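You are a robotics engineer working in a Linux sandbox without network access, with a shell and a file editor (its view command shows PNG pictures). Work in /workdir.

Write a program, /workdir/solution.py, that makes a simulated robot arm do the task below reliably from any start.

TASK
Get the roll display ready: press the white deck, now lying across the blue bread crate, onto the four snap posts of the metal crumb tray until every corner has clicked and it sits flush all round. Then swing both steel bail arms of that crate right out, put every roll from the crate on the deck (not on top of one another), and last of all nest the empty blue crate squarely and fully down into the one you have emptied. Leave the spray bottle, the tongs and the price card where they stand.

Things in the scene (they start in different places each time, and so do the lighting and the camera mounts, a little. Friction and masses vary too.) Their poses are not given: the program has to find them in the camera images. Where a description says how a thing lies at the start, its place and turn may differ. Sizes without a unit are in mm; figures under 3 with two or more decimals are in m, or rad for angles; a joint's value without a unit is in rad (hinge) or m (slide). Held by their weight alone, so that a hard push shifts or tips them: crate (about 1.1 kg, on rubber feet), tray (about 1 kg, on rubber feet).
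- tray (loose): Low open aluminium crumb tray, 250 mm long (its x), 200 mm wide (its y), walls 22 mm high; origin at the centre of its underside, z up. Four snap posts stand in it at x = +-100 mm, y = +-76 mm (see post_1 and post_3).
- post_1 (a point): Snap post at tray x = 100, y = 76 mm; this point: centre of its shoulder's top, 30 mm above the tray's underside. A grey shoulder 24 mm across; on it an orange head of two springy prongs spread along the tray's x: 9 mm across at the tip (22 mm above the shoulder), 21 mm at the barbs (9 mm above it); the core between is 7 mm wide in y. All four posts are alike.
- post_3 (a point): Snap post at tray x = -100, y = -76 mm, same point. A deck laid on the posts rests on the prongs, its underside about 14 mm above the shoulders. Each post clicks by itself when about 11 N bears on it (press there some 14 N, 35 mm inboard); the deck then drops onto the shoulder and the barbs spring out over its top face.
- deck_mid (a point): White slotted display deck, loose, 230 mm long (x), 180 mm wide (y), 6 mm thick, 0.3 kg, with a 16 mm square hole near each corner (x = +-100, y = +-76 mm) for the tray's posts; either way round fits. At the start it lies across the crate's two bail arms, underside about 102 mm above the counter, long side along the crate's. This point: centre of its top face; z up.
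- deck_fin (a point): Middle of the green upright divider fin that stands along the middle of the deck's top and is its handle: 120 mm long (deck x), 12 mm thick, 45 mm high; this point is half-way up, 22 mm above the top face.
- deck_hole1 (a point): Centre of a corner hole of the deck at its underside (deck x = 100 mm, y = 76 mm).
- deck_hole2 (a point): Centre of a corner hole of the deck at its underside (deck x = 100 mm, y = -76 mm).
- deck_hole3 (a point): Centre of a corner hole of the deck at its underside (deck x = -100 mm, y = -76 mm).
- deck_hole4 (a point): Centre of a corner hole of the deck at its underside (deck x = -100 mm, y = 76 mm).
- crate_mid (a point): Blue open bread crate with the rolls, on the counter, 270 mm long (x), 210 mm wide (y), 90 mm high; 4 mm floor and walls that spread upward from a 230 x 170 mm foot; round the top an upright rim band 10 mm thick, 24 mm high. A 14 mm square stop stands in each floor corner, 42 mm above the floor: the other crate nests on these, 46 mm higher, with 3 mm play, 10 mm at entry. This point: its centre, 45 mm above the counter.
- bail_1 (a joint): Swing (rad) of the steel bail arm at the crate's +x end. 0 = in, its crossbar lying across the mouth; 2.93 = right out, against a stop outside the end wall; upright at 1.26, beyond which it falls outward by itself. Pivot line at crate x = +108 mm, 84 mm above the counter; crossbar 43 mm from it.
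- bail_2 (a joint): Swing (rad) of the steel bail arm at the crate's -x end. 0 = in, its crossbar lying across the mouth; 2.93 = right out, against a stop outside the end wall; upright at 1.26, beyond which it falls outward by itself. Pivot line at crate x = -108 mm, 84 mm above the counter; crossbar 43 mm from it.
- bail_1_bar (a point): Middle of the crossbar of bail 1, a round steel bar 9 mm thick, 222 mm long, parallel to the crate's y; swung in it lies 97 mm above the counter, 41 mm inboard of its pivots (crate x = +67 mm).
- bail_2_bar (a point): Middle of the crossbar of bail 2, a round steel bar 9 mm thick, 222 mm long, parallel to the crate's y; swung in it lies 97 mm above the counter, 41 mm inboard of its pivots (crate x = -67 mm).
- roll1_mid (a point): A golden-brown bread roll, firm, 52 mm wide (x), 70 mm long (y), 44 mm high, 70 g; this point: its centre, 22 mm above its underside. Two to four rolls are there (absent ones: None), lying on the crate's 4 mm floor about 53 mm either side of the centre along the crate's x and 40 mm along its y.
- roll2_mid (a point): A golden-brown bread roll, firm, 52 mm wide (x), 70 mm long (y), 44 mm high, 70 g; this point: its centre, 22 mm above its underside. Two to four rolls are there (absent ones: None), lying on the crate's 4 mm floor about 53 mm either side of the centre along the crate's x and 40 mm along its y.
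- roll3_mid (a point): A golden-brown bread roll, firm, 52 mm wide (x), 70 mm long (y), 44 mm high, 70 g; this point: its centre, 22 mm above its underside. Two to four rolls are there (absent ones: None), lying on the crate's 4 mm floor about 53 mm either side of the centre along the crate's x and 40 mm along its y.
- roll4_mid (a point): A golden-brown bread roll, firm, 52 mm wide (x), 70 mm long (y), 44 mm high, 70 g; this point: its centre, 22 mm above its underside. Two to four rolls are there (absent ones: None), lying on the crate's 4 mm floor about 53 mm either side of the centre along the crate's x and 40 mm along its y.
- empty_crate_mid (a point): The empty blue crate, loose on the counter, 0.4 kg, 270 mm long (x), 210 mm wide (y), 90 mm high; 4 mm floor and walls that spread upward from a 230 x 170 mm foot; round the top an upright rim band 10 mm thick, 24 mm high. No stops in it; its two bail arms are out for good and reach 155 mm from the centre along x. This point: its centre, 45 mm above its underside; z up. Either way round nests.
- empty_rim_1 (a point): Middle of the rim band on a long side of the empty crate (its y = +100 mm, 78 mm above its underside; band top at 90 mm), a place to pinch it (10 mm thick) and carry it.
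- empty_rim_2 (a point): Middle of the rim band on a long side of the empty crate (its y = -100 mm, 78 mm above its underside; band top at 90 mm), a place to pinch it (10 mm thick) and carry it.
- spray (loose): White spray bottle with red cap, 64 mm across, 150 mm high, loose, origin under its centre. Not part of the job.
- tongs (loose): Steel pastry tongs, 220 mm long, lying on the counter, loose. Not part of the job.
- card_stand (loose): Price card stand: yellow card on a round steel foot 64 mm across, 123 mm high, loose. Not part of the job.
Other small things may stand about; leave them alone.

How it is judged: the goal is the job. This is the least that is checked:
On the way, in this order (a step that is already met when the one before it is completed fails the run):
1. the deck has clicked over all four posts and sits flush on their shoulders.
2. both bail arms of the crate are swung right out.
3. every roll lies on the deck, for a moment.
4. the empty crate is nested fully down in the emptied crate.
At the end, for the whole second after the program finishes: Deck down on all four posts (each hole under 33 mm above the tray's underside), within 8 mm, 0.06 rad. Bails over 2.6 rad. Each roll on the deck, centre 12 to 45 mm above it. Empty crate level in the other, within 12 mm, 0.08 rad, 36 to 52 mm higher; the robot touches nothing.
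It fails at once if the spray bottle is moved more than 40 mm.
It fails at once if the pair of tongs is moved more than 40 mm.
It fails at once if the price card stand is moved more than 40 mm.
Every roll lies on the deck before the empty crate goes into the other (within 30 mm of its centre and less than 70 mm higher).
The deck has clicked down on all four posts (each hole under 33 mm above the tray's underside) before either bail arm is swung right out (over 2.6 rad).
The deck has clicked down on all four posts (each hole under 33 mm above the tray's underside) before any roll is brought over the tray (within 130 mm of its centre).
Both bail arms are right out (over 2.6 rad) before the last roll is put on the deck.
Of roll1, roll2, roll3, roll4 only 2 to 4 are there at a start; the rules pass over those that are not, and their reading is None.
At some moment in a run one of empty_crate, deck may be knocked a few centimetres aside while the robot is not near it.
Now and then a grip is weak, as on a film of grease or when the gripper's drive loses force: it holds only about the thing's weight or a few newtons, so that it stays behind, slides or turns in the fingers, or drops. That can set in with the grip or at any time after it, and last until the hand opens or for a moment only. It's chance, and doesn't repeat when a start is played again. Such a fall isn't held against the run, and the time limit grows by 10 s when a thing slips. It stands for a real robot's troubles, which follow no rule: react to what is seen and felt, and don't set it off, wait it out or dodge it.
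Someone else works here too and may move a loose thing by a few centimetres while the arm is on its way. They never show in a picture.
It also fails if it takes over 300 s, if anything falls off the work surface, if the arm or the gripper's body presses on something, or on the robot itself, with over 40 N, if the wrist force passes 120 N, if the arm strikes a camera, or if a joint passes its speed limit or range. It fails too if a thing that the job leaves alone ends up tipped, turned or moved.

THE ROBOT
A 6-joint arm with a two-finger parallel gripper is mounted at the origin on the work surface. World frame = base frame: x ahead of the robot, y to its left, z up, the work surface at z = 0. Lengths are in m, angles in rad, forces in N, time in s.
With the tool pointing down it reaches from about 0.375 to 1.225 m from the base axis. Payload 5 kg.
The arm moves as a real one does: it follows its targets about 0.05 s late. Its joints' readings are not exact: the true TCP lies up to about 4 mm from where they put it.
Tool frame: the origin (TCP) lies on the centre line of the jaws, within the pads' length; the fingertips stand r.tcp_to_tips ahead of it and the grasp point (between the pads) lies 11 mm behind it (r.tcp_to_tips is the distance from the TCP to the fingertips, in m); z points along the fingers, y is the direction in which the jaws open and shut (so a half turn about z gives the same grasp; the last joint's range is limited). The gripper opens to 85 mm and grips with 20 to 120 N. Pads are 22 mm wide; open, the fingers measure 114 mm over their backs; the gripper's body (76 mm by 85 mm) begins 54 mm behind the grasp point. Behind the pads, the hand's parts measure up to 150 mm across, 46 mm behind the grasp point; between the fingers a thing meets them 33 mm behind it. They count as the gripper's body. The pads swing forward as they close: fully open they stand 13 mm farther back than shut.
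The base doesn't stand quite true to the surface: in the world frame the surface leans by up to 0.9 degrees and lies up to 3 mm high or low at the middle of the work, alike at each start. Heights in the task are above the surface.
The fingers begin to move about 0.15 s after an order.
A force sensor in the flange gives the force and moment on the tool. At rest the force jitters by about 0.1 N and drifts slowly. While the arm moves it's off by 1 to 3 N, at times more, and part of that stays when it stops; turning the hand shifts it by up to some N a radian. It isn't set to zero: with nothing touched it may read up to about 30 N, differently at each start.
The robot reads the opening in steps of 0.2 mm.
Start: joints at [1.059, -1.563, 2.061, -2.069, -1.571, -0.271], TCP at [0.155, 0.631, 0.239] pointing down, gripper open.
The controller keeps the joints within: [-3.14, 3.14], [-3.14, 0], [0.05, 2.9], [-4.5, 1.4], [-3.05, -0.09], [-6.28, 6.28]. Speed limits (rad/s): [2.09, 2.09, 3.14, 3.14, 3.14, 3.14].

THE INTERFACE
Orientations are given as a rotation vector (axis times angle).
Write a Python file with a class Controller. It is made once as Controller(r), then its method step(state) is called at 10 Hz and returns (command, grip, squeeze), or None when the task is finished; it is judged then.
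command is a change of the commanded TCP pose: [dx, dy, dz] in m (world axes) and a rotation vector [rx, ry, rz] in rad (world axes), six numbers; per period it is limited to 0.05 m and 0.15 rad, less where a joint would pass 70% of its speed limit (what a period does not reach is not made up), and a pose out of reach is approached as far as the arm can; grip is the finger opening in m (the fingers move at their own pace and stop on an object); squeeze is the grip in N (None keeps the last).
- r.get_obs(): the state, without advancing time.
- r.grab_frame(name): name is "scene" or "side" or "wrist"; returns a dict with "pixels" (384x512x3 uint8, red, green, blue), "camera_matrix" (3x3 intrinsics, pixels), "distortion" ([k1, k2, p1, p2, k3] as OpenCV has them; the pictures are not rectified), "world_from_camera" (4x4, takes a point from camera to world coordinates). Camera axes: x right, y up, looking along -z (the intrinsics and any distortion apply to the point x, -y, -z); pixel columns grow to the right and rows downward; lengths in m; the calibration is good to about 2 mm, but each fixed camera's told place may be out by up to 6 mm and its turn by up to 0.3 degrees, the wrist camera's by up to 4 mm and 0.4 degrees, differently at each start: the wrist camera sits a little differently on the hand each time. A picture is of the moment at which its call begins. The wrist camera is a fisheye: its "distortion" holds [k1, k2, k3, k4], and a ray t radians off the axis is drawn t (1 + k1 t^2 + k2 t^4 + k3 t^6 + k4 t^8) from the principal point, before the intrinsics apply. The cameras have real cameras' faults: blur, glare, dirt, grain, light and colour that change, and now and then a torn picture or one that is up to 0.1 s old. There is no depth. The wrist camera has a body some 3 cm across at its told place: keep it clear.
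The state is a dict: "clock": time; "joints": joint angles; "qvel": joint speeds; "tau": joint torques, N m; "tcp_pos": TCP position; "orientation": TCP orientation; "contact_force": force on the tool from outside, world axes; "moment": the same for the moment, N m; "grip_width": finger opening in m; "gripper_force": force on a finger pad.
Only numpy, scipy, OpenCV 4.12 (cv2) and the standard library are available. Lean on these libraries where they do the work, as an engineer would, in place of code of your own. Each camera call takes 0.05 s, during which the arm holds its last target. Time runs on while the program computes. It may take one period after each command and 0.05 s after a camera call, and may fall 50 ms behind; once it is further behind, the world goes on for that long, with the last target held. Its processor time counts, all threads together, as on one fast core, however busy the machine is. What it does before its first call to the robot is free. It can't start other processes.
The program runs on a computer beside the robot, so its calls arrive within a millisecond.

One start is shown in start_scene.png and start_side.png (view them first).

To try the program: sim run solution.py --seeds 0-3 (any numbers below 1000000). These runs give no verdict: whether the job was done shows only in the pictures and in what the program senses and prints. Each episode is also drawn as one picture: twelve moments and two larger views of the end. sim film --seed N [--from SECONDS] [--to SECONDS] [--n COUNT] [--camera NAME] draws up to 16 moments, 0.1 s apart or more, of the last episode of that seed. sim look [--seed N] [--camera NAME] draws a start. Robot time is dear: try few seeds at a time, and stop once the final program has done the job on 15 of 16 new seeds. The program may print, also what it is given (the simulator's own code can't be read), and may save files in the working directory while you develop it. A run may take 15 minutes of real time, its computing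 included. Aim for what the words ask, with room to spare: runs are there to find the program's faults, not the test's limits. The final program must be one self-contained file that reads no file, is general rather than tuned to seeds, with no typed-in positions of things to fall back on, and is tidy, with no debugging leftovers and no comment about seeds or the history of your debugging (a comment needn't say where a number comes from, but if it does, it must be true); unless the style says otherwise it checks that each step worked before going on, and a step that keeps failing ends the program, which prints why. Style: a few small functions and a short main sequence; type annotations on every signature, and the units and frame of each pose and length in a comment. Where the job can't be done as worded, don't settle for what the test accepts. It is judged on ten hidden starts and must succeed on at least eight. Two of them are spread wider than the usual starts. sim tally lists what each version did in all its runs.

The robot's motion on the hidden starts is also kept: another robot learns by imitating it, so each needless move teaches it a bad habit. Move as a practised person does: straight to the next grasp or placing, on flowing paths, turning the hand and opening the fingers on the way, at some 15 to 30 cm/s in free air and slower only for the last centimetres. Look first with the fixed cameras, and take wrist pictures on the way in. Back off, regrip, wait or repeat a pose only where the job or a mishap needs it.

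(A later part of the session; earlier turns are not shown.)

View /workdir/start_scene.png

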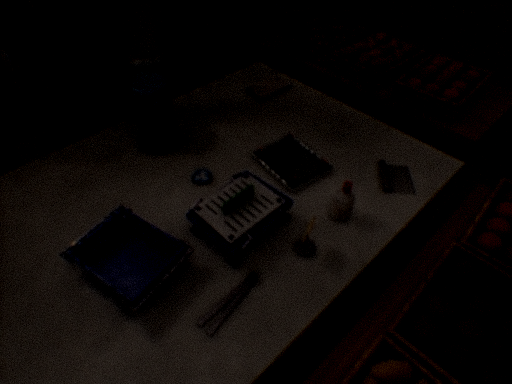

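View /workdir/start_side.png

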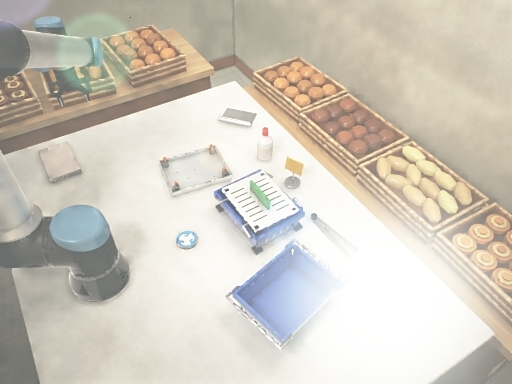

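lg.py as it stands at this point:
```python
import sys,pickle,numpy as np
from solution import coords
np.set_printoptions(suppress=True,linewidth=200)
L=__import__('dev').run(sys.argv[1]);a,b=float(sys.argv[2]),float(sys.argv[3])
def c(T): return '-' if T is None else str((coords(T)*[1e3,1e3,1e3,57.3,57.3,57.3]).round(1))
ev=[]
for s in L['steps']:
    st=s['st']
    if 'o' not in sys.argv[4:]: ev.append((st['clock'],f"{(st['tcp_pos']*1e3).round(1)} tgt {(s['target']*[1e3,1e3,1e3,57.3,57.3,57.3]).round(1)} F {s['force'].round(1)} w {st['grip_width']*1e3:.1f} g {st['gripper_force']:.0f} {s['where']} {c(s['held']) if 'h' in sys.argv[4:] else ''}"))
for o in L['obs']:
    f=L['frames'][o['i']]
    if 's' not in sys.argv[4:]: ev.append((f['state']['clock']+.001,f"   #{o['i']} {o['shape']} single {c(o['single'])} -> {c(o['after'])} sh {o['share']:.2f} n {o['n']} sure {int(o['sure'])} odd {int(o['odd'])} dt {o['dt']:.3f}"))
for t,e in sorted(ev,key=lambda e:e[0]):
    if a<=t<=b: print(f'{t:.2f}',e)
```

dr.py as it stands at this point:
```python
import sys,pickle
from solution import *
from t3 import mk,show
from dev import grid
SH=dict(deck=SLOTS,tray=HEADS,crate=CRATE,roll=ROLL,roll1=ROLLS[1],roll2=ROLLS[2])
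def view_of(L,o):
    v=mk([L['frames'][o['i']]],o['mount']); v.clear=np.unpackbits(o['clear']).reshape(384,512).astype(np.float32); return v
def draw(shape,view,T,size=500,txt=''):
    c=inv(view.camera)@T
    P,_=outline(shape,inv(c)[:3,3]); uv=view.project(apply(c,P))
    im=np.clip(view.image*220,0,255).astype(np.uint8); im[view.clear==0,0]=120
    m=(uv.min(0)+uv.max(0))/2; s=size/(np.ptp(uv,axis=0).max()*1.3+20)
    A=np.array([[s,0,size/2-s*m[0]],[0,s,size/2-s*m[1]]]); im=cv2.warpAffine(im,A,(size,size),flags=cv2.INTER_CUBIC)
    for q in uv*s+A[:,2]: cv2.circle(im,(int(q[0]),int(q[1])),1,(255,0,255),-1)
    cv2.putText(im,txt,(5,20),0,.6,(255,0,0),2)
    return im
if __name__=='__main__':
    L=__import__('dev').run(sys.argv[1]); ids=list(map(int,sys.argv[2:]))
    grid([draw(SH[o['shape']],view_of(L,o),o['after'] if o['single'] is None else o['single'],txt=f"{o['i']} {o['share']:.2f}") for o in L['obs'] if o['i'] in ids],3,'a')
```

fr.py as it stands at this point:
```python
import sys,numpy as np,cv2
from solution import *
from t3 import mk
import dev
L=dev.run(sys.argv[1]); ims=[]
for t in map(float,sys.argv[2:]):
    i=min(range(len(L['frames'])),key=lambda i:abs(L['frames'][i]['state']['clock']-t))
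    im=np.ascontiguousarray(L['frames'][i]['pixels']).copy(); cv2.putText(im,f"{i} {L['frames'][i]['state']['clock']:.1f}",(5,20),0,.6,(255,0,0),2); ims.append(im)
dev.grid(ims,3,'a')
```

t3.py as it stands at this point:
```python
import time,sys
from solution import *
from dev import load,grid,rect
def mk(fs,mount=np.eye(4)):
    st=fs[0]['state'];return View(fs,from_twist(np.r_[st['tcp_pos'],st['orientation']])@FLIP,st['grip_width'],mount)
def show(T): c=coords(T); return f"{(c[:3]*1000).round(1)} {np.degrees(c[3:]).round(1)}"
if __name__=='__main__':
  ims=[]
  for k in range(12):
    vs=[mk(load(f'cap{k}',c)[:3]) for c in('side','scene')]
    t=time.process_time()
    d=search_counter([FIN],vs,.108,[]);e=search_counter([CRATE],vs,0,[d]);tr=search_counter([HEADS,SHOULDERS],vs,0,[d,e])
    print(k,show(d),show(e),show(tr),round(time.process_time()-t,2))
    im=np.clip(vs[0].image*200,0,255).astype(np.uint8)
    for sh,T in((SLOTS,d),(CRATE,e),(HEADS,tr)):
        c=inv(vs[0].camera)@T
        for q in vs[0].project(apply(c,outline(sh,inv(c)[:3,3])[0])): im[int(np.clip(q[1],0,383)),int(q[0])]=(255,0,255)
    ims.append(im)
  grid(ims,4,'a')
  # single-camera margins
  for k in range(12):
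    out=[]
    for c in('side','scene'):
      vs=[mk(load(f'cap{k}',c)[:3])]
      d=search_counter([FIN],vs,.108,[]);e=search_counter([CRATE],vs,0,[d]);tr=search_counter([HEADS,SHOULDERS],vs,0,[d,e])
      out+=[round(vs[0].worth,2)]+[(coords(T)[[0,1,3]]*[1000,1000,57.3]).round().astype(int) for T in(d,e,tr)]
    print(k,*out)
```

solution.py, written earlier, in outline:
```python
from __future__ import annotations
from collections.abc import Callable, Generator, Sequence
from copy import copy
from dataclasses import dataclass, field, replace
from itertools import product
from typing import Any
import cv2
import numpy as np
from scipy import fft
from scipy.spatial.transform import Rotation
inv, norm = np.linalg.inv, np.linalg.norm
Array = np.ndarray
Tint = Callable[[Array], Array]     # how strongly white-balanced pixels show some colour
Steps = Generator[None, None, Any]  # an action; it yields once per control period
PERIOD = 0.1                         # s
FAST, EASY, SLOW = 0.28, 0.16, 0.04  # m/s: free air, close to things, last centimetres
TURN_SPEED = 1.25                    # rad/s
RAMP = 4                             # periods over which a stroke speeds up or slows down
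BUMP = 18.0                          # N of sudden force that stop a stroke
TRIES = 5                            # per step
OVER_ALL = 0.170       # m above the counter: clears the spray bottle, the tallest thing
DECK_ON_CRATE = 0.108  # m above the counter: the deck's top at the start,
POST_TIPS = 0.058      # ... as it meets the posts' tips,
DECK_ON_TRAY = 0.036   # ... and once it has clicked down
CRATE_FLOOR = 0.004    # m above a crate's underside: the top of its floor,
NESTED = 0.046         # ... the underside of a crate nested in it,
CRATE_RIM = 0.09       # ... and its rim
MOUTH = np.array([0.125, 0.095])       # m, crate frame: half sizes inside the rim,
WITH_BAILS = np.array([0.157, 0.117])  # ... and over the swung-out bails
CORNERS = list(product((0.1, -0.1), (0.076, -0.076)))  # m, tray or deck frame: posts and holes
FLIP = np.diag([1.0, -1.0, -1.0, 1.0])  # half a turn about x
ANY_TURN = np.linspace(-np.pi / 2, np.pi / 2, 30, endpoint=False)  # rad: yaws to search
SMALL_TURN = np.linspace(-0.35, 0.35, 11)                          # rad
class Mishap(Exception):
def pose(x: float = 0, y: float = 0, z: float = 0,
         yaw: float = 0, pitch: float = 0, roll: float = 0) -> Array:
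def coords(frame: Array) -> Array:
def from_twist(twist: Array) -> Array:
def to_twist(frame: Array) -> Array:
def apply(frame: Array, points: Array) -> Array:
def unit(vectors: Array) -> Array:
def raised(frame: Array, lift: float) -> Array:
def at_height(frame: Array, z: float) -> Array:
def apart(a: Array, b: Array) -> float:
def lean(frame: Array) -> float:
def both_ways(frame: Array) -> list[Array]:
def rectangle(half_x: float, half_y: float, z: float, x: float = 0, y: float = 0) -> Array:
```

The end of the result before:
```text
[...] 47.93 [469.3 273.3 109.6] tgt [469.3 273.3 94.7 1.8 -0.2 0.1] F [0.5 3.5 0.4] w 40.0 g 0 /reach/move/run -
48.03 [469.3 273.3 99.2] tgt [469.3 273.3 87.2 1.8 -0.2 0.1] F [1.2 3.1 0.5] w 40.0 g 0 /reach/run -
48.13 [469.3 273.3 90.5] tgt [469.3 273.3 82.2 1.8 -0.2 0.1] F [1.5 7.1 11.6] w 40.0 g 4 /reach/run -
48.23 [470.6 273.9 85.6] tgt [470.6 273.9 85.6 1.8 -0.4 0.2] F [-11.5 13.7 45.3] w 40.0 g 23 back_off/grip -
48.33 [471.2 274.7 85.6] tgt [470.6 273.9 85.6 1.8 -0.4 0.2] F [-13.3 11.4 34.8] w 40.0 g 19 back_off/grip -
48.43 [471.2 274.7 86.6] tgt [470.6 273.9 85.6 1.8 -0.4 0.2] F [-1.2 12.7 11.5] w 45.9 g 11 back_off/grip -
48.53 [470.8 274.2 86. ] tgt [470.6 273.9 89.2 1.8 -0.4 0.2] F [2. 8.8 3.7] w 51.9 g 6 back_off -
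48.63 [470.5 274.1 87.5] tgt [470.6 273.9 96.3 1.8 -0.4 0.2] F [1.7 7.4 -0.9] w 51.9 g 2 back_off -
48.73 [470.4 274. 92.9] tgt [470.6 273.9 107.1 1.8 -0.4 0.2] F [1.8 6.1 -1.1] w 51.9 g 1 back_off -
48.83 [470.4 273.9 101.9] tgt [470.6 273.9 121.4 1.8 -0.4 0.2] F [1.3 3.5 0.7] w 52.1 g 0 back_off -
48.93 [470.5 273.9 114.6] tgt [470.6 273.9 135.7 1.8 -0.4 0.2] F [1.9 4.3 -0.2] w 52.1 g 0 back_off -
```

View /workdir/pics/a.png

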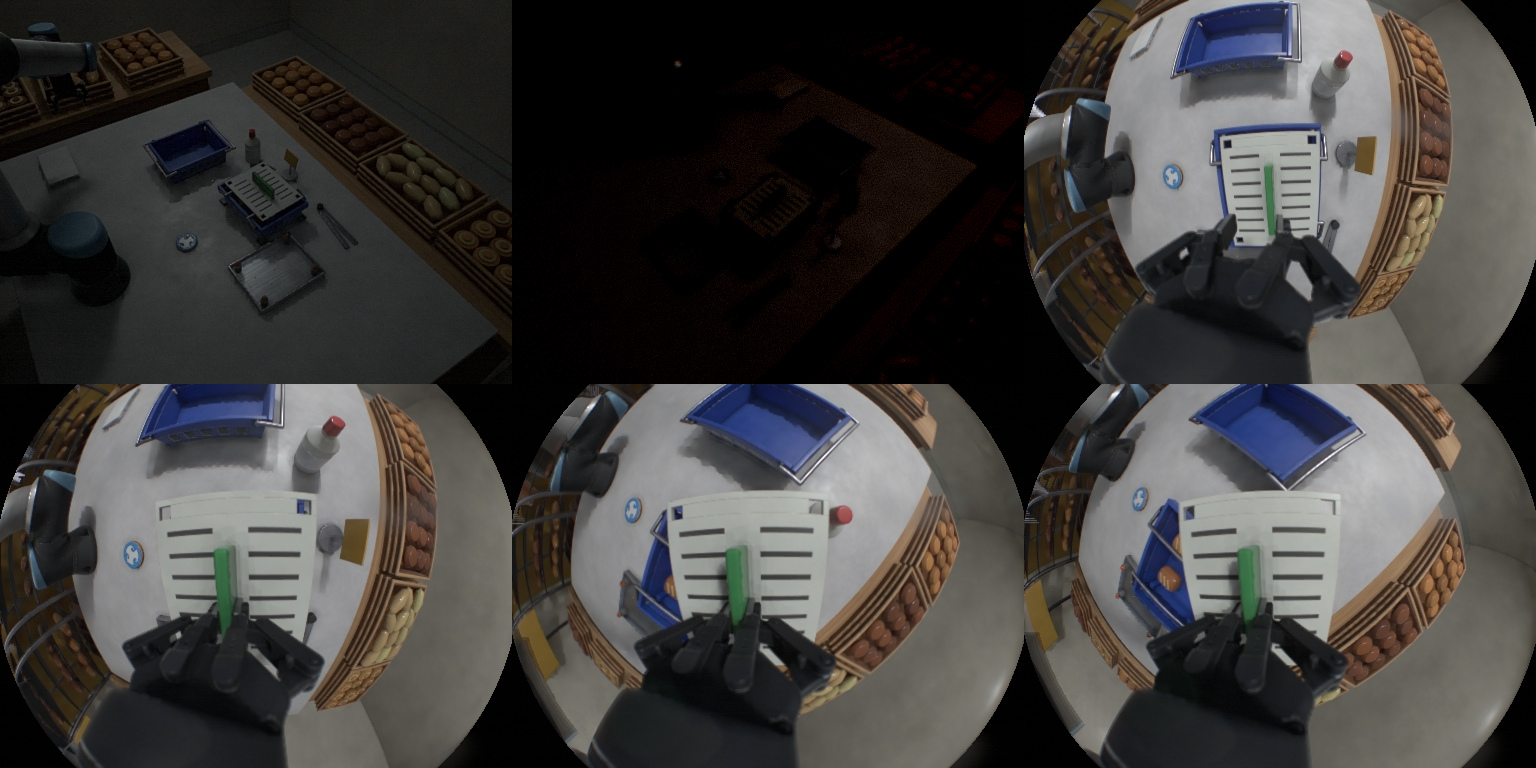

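```bash
cd /workdir && python3 lg.py 0b6e 42 56 o | ./sq | cut -c1-150 | awk 'NR%2'; python3 dr.py d837 111 122 124; cp pics/a.png pics/a1.png; python3 fr.py 0b6e 46.5 47.5 51; python3 -c "
import cv2,numpy as np
a=cv2.imread('pics/a1.png');b=cv2.imread('pics/a.png');cv2.imwrite('pics/a.png',np.vstack([a,b[:,:1500]]))"; ls data | head -80; sed -n 1,20p dev.py; sed -n 20,60p t3.py
```

View /workdir/pics/a.png

```text
45.23 #93 crate [542.2 79.4 3. 81.9 -0.2 0.1] -> [542.2 79.4 3. 81.9 -0.2 0.1] sh 1.00 n 104 sure 0 odd 0
45.53 #95 crate [542.3 79.4 2.9 81.9 -0.2 0.2] -> [542.3 79.5 2.9 82. -0.1 0.2] sh 1.00 n 103 sure 1 odd 0
46.03 #97 crate [465.4 366.8 6.6 1.9 0. 0.2] -> [465.6 367.9 6.1 1.8 -0. 0.2] sh 0.69 n 65 sure 1 odd 0
46.53 #99 crate [466.1 373.8 4. 2. 0. 0.2] -> [466.2 374.3 3. 1.8 -0.1 0.2] sh 1.00 n 105 sure 1 odd 0
46.83 #101 crate [466.2 373.1 4.4 2. 0. 0.2] -> [466.5 373.9 3.5 1.8 -0.2 0.1] sh 0.99 n 104 sure 1 odd 0
47.23 #103 crate [466. 372.7 4.5 1.9 0.1 0.2] -> [466.5 373.4 4. 1.8 -0.2 0.1] sh 1.00 n 88 sure 1 odd 0
49.43 #105 crate [466.2 372.9 4.5 1.9 0. 0.2] -> [466.5 373.3 4. 1.8 -0.3 0.1] sh 0.98 n 100 sure 1 odd 0
49.83 #107 crate [466. 372.6 4.6 1.9 0.1 0.2] -> [466.5 373.2 4.1 1.8 -0.3 0.1] sh 1.00 n 88 sure 1 odd 0
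50.33 #109 crate [466.2 373.3 3.9 1.9 0.1 0.2] -> [466.5 373.1 4.2 1.8 -0.3 0.1] sh 1.00 n 85 sure 1 odd 0
52.53 #111 crate [545.3 69.6 4.3 82.4 -0.3 -0. ] -> [545.3 69.6 4.3 82.4 -0.3 -0. ] sh 0.99 n 138 sure 0 odd 0
53.03 #113 crate [545.5 72.4 5. 82.4 -0.3 -0. ] -> [545.6 71.1 4.4 82.4 -0.3 -0.2] sh 1.00 n 144 sure 1 odd 0
53.43 #115 crate [545. 71.8 4.3 82.4 -0.2 0. ] -> [545.5 71.2 4.1 82.4 -0.3 -0.3] sh 1.00 n 144 sure 1 odd 0
53.93 #117 crate [544.1 72.7 3.5 82.2 -0.2 0.1] -> [545.5 71.8 4.3 82.4 -0.2 -0.4] sh 1.00 n 105 sure 1 odd 0
54.43 #119 crate [544.9 73.2 4.8 81.9 -0.2 0.1] -> [545.4 72.3 4.5 82.3 -0.2 -0.5] sh 1.00 n 69 sure 1 odd 0
cap0.pkl
cap1.pkl
cap10.pkl
cap11.pkl
cap2.pkl
cap3.pkl
cap4.pkl
cap5.pkl
cap6.pkl
cap7.pkl
cap8.pkl
cap9.pkl
ex1.pkl
ex1log.pkl
run_0627.pkl
run_0b6e.pkl
run_2009.pkl
run_60c6.pkl
run_b9a7.pkl
run_d601.pkl
run_d837.pkl
run_e018.pkl
run_ec1f.pkl
st.txt
import pickle,numpy as np,cv2
def proj(f,P):
    T=f['world_from_camera'];p=(P-T[:3,3])@T[:3,:3]*[1,-1,-1];K=f['camera_matrix'];d=f['distortion']
    if len(d)==4:
        r=np.hypot(p[...,0],p[...,1])+1e-9;t=np.arctan2(r,p[...,2]);t2=t*t
        s=t*(1+t2*(d[0]+t2*(d[1]+t2*(d[2]+t2*d[3]))))/r
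    else:
        r2=(p[...,0]**2+p[...,1]**2)/p[...,2]**2;s=(1+d[0]*r2+d[1]*r2*r2)/p[...,2]
    return np.stack([K[0,0]*s*p[...,0]+K[0,2],K[1,1]*s*p[...,1]+K[1,2]],-1)
def rect(f,z,x0=.2,x1=1.1,y0=-.6,y1=.6,res=.002,im=None):
    X,Y=np.meshgrid(np.arange(x0,x1,res),np.arange(y1,y0,-res))
    uv=proj(f,np.stack([X,Y,0*X+z],-1)).astype(np.float32)
    return cv2.remap(f['pixels'] if im is None else im,uv,None,cv2.INTER_CUBIC)
def load(k,cam=None): return [f for f in pickle.load(open(f'data/{k}.pkl','rb')) if cam in (None,f['name'])]
def grid(ims,n,name):
    ims=list(ims)
    while len(ims)%n: ims.append(ims[0]*0)
    cv2.imwrite(f'pics/{name}.png',np.vstack([np.hstack(ims[i:i+n]) for i in range(0,len(ims),n)])[...,::-1])

def run(k):
  # single-camera margins
  for k in range(12):
    out=[]
    for c in('side','scene'):
      vs=[mk(load(f'cap{k}',c)[:3])]
      d=search_counter([FIN],vs,.108,[]);e=search_counter([CRATE],vs,0,[d]);tr=search_counter([HEADS,SHOULDERS],vs,0,[d,e])
      out+=[round(vs[0].worth,2)]+[(coords(T)[[0,1,3]]*[1000,1000,57.3]).round().astype(int) for T in(d,e,tr)]
    print(k,*out)
```

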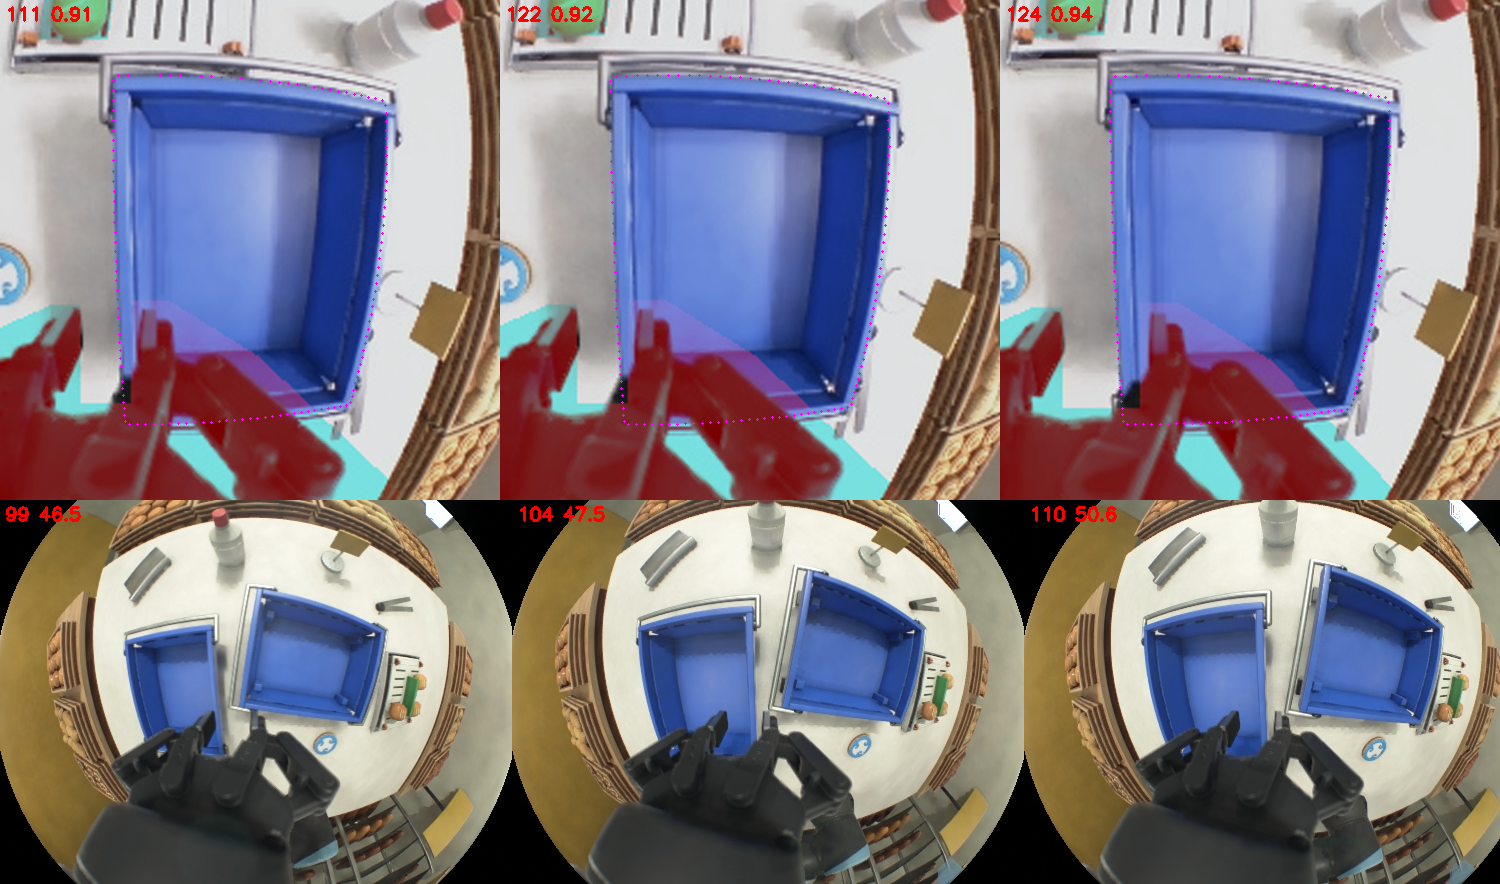

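```bash
cd /workdir && cat > t23.py <<'E'
import dev,glob,pickle
from solution import *
from t3 import mk,show
import os
if not os.path.exists('data/starts.pkl') or 1:
    S=pickle.load(open('data/starts.pkl','rb')) if os.path.exists('data/starts.pkl') else {}
    for k in range(12):
        if f'c{k}' not in S: S[f'c{k}']=[dev.load(f'cap{k}',c)[:3] for c in('side','scene')]
    for f in glob.glob('data/run_*.pkl'):
        h=f[-8:-4]
        if h not in S: F=dev.run(h)['frames']; S[h]=[F[:3],F[3:6]]
    pickle.dump(S,open('data/starts.pkl','wb'))
ims=[]
for k in ('ec1f','c0','c1','c2','c3','c4'):
    for fs in S[k]:
        v=mk(fs); ims.append(dev.rect(fs[0],.02,.25,.95,-.65,.65,.003,np.clip(v.image*190,0,255).astype(np.uint8)))
dev.grid(ims,6,'a')
E
python3 t23.py; head -5 data/st.txt
```

View /workdir/pics/a.png

```text
100 41fc
101 ba80
102 ffe2
103 8d78
104 77af
```

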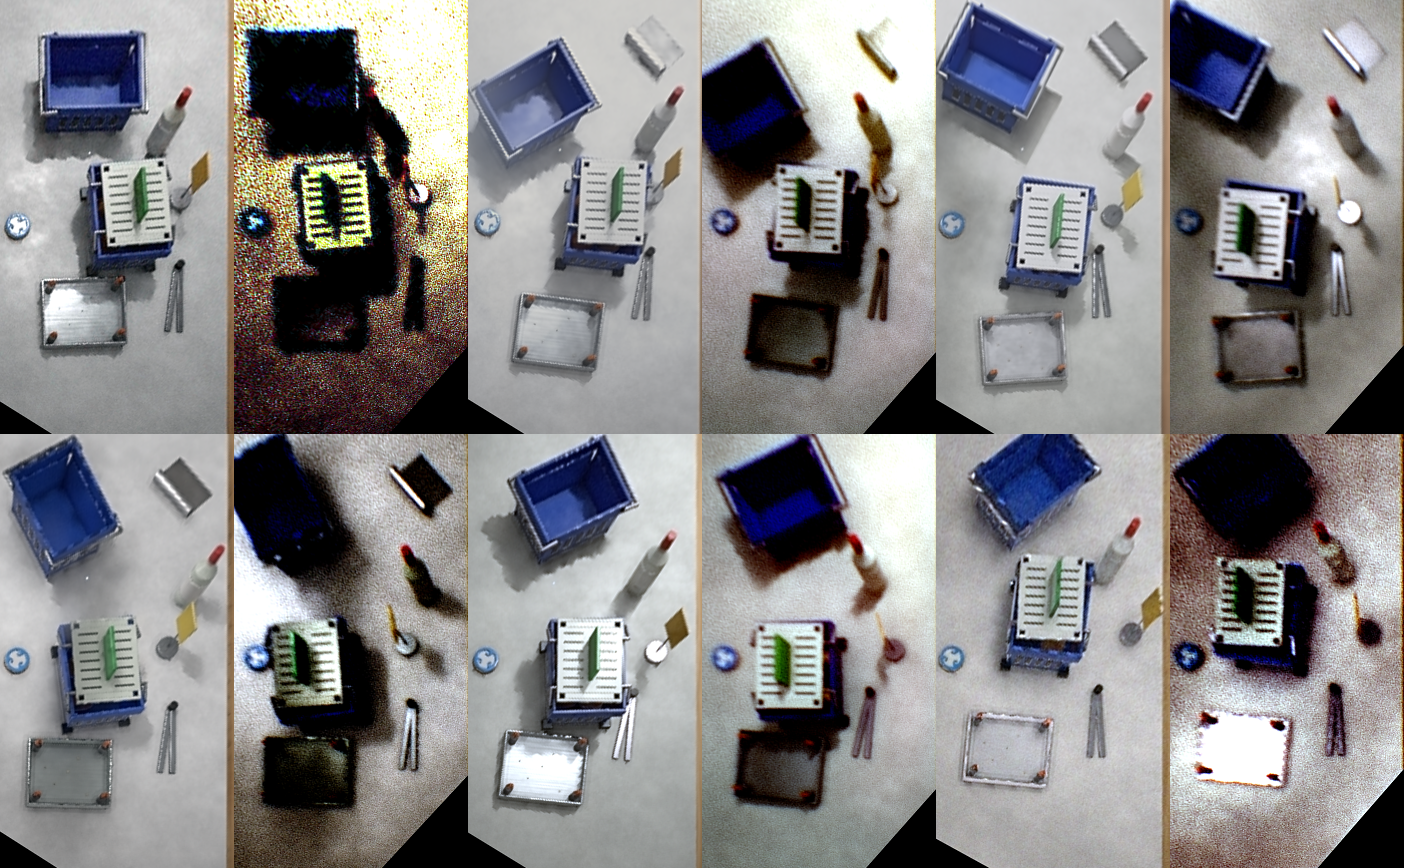

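```bash
cd /workdir && cat > t24.py <<'E'
import dev,glob,pickle,time
from solution import *
from t3 import mk,show
np.set_printoptions(suppress=True,linewidth=200)
S=pickle.load(open('data/starts.pkl','rb'))
def wall(hx,hy,x,y): return np.r_[rectangle(hx,hy,.004,x,y),rectangle(hx,hy,.022,x,y)]
WALLS=Shape(dark,[wall(.125,.003,0,y) for y in(.1,-.1)]+[wall(.003,.1,x,0) for x in(.125,-.125)],.012,.004,.006)
guess=pose(x=.5);reach=.7
for k,cams in S.items():
    vs=[mk(f) for f in cams]
    d=search_counter([FIN],vs,.108,[]);e=search_counter([CRATE],vs,0,[d])
    def sm(shape): return [v.worth*score_map(replace(shape,cell=.007),v,guess,reach,ANY_TURN) for v in vs]
    H,SH,W=(sum(sm(s)) for s in (HEADS,SHOULDERS,WALLS))
    shifts=np.linspace(-reach,reach,H.shape[1]); x,y=np.meshgrid(shifts+.5,shifts)
    free=(np.hypot(x,y)>.35)&(np.hypot(x,y)<1)
    for o in(d,e): free&=np.hypot(x-o[0,3],y-o[1,3])>.2
    p=lambda a:np.maximum(a,0)
    out=[];true=None
    for name,sc in (('prod3',np.cbrt(p(H)*p(SH)*p(W))),('sum2',H+SH),('sum3',H+SH+W),('prod2',np.sqrt(p(H)*p(SH))),('sum3w',H+SH+2*W),('H*(S+W)',np.sqrt(p(H)*p(SH+W)))):
        b=(sc*free).max(0); r,c=np.unravel_index(b.argmax(),b.shape)
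        if true is None: true=(x[r,c],y[r,c])
        near=np.hypot(x-true[0],y-true[1])
        out.append(f"{name} {b[near<.02].max()/b[near>.05].max():.2f}")
    print(k,np.round(true,2),[round(v.worth,2) for v in vs],*out)
E
python3 t24.py
```

```text
c0 [ 0.51 -0.35] [0.92, 0.7] prod3 1.68 sum2 1.19 sum3 1.66 prod2 1.21 sum3w 2.02 H*(S+W) 1.49
c1 [ 0.51 -0.39] [0.92, 0.8] prod3 2.63 sum2 1.77 sum3 2.30 prod2 1.77 sum3w 2.65 H*(S+W) 2.26
c2 [ 0.46 -0.36] [0.85, 0.6] prod3 1.61 sum2 1.41 sum3 1.66 prod2 1.44 sum3w 1.59 H*(S+W) 1.65
c3 [ 0.48 -0.35] [0.78, 0.74] prod3 2.27 sum2 1.50 sum3 1.95 prod2 1.48 sum3w 2.30 H*(S+W) 1.97
c4 [ 0.46 -0.29] [0.7, 0.52] prod3 2.00 sum2 1.68 sum3 2.04 prod2 1.67 sum3w 1.92 H*(S+W) 2.07
c5 [0.53 0.28] [0.83, 0.76] prod3 1.19 sum2 1.73 sum3 1.59 prod2 1.74 sum3w 1.33 H*(S+W) 1.59
c6 [0.47 0.36] [0.93, 0.69] prod3 2.33 sum2 1.51 sum3 2.26 prod2 1.53 sum3w 2.46 H*(S+W) 2.12
c7 [ 0.51 -0.27] [0.93, 0.0] prod3 2.59 sum2 1.25 sum3 1.84 prod2 1.24 sum3w 2.36 H*(S+W) 1.78
c8 [0.55 0.28] [0.91, 0.84] prod3 1.87 sum2 1.38 sum3 1.44 prod2 1.40 sum3w 1.71 H*(S+W) 1.43
c9 [0.51 0.34] [0.91, 0.8] prod3 2.56 sum2 1.61 sum3 2.16 prod2 1.64 sum3w 2.63 H*(S+W) 2.15
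c10 [ 0.56 -0.24] [0.74, 0.65] prod3 2.50 sum2 1.60 sum3 2.11 prod2 1.60 sum3w 1.91 H*(S+W) 2.05
c11 [0.46 0.33] [0.89, 0.21] prod3 1.63 sum2 1.70 sum3 1.65 prod2 1.73 sum3w 1.61 H*(S+W) 1.75
ec1f [ 0.5  -0.29] [0.74, 0.13] prod3 1.61 sum2 0.92 sum3 1.38 prod2 0.91 sum3w 1.74 H*(S+W) 1.34
0b6e [ 0.47 -0.27] [0.92, 0.03] prod3 2.34 sum2 1.32 sum3 2.07 prod2 1.34 sum3w 2.50 H*(S+W) 1.90
e018 [0.46 0.36] [0.9, 0.43] prod3 1.25 sum2 1.86 sum3 1.69 prod2 1.86 sum3w 1.28 H*(S+W) 1.67
2009 [ 0.55 -0.24] [0.92, 0.56] prod3 1.77 sum2 1.35 sum3 1.64 prod2 1.35 sum3w 1.93 H*(S+W) 1.61
0627 [ 0.56 -0.4 ] [0.87, 0.21] prod3 2.54 sum2 1.68 sum3 2.41 prod2 1.69 sum3w 2.70 H*(S+W) 2.32
d837 [0.48 0.29] [0.87, 0.56] prod3 2.57 sum2 1.46 sum3 1.91 prod2 1.44 sum3w 2.44 H*(S+W) 1.93
d601 [ 0.46 -0.38] [0.8, 0.7] prod3 2.55 sum2 1.48 sum3 1.89 prod2 1.48 sum3w 2.25 H*(S+W) 1.81
b9a7 [ 0.49 -0.37] [0.91, 0.66] prod3 2.41 sum2 1.61 sum3 2.26 prod2 1.61 sum3w 2.47 H*(S+W) 2.10
60c6 [ 0.55 -0.36] [0.84, 0.62] prod3 1.93 sum2 1.47 sum3 1.78 prod2 1.47 sum3w 2.07 H*(S+W) 1.71
```

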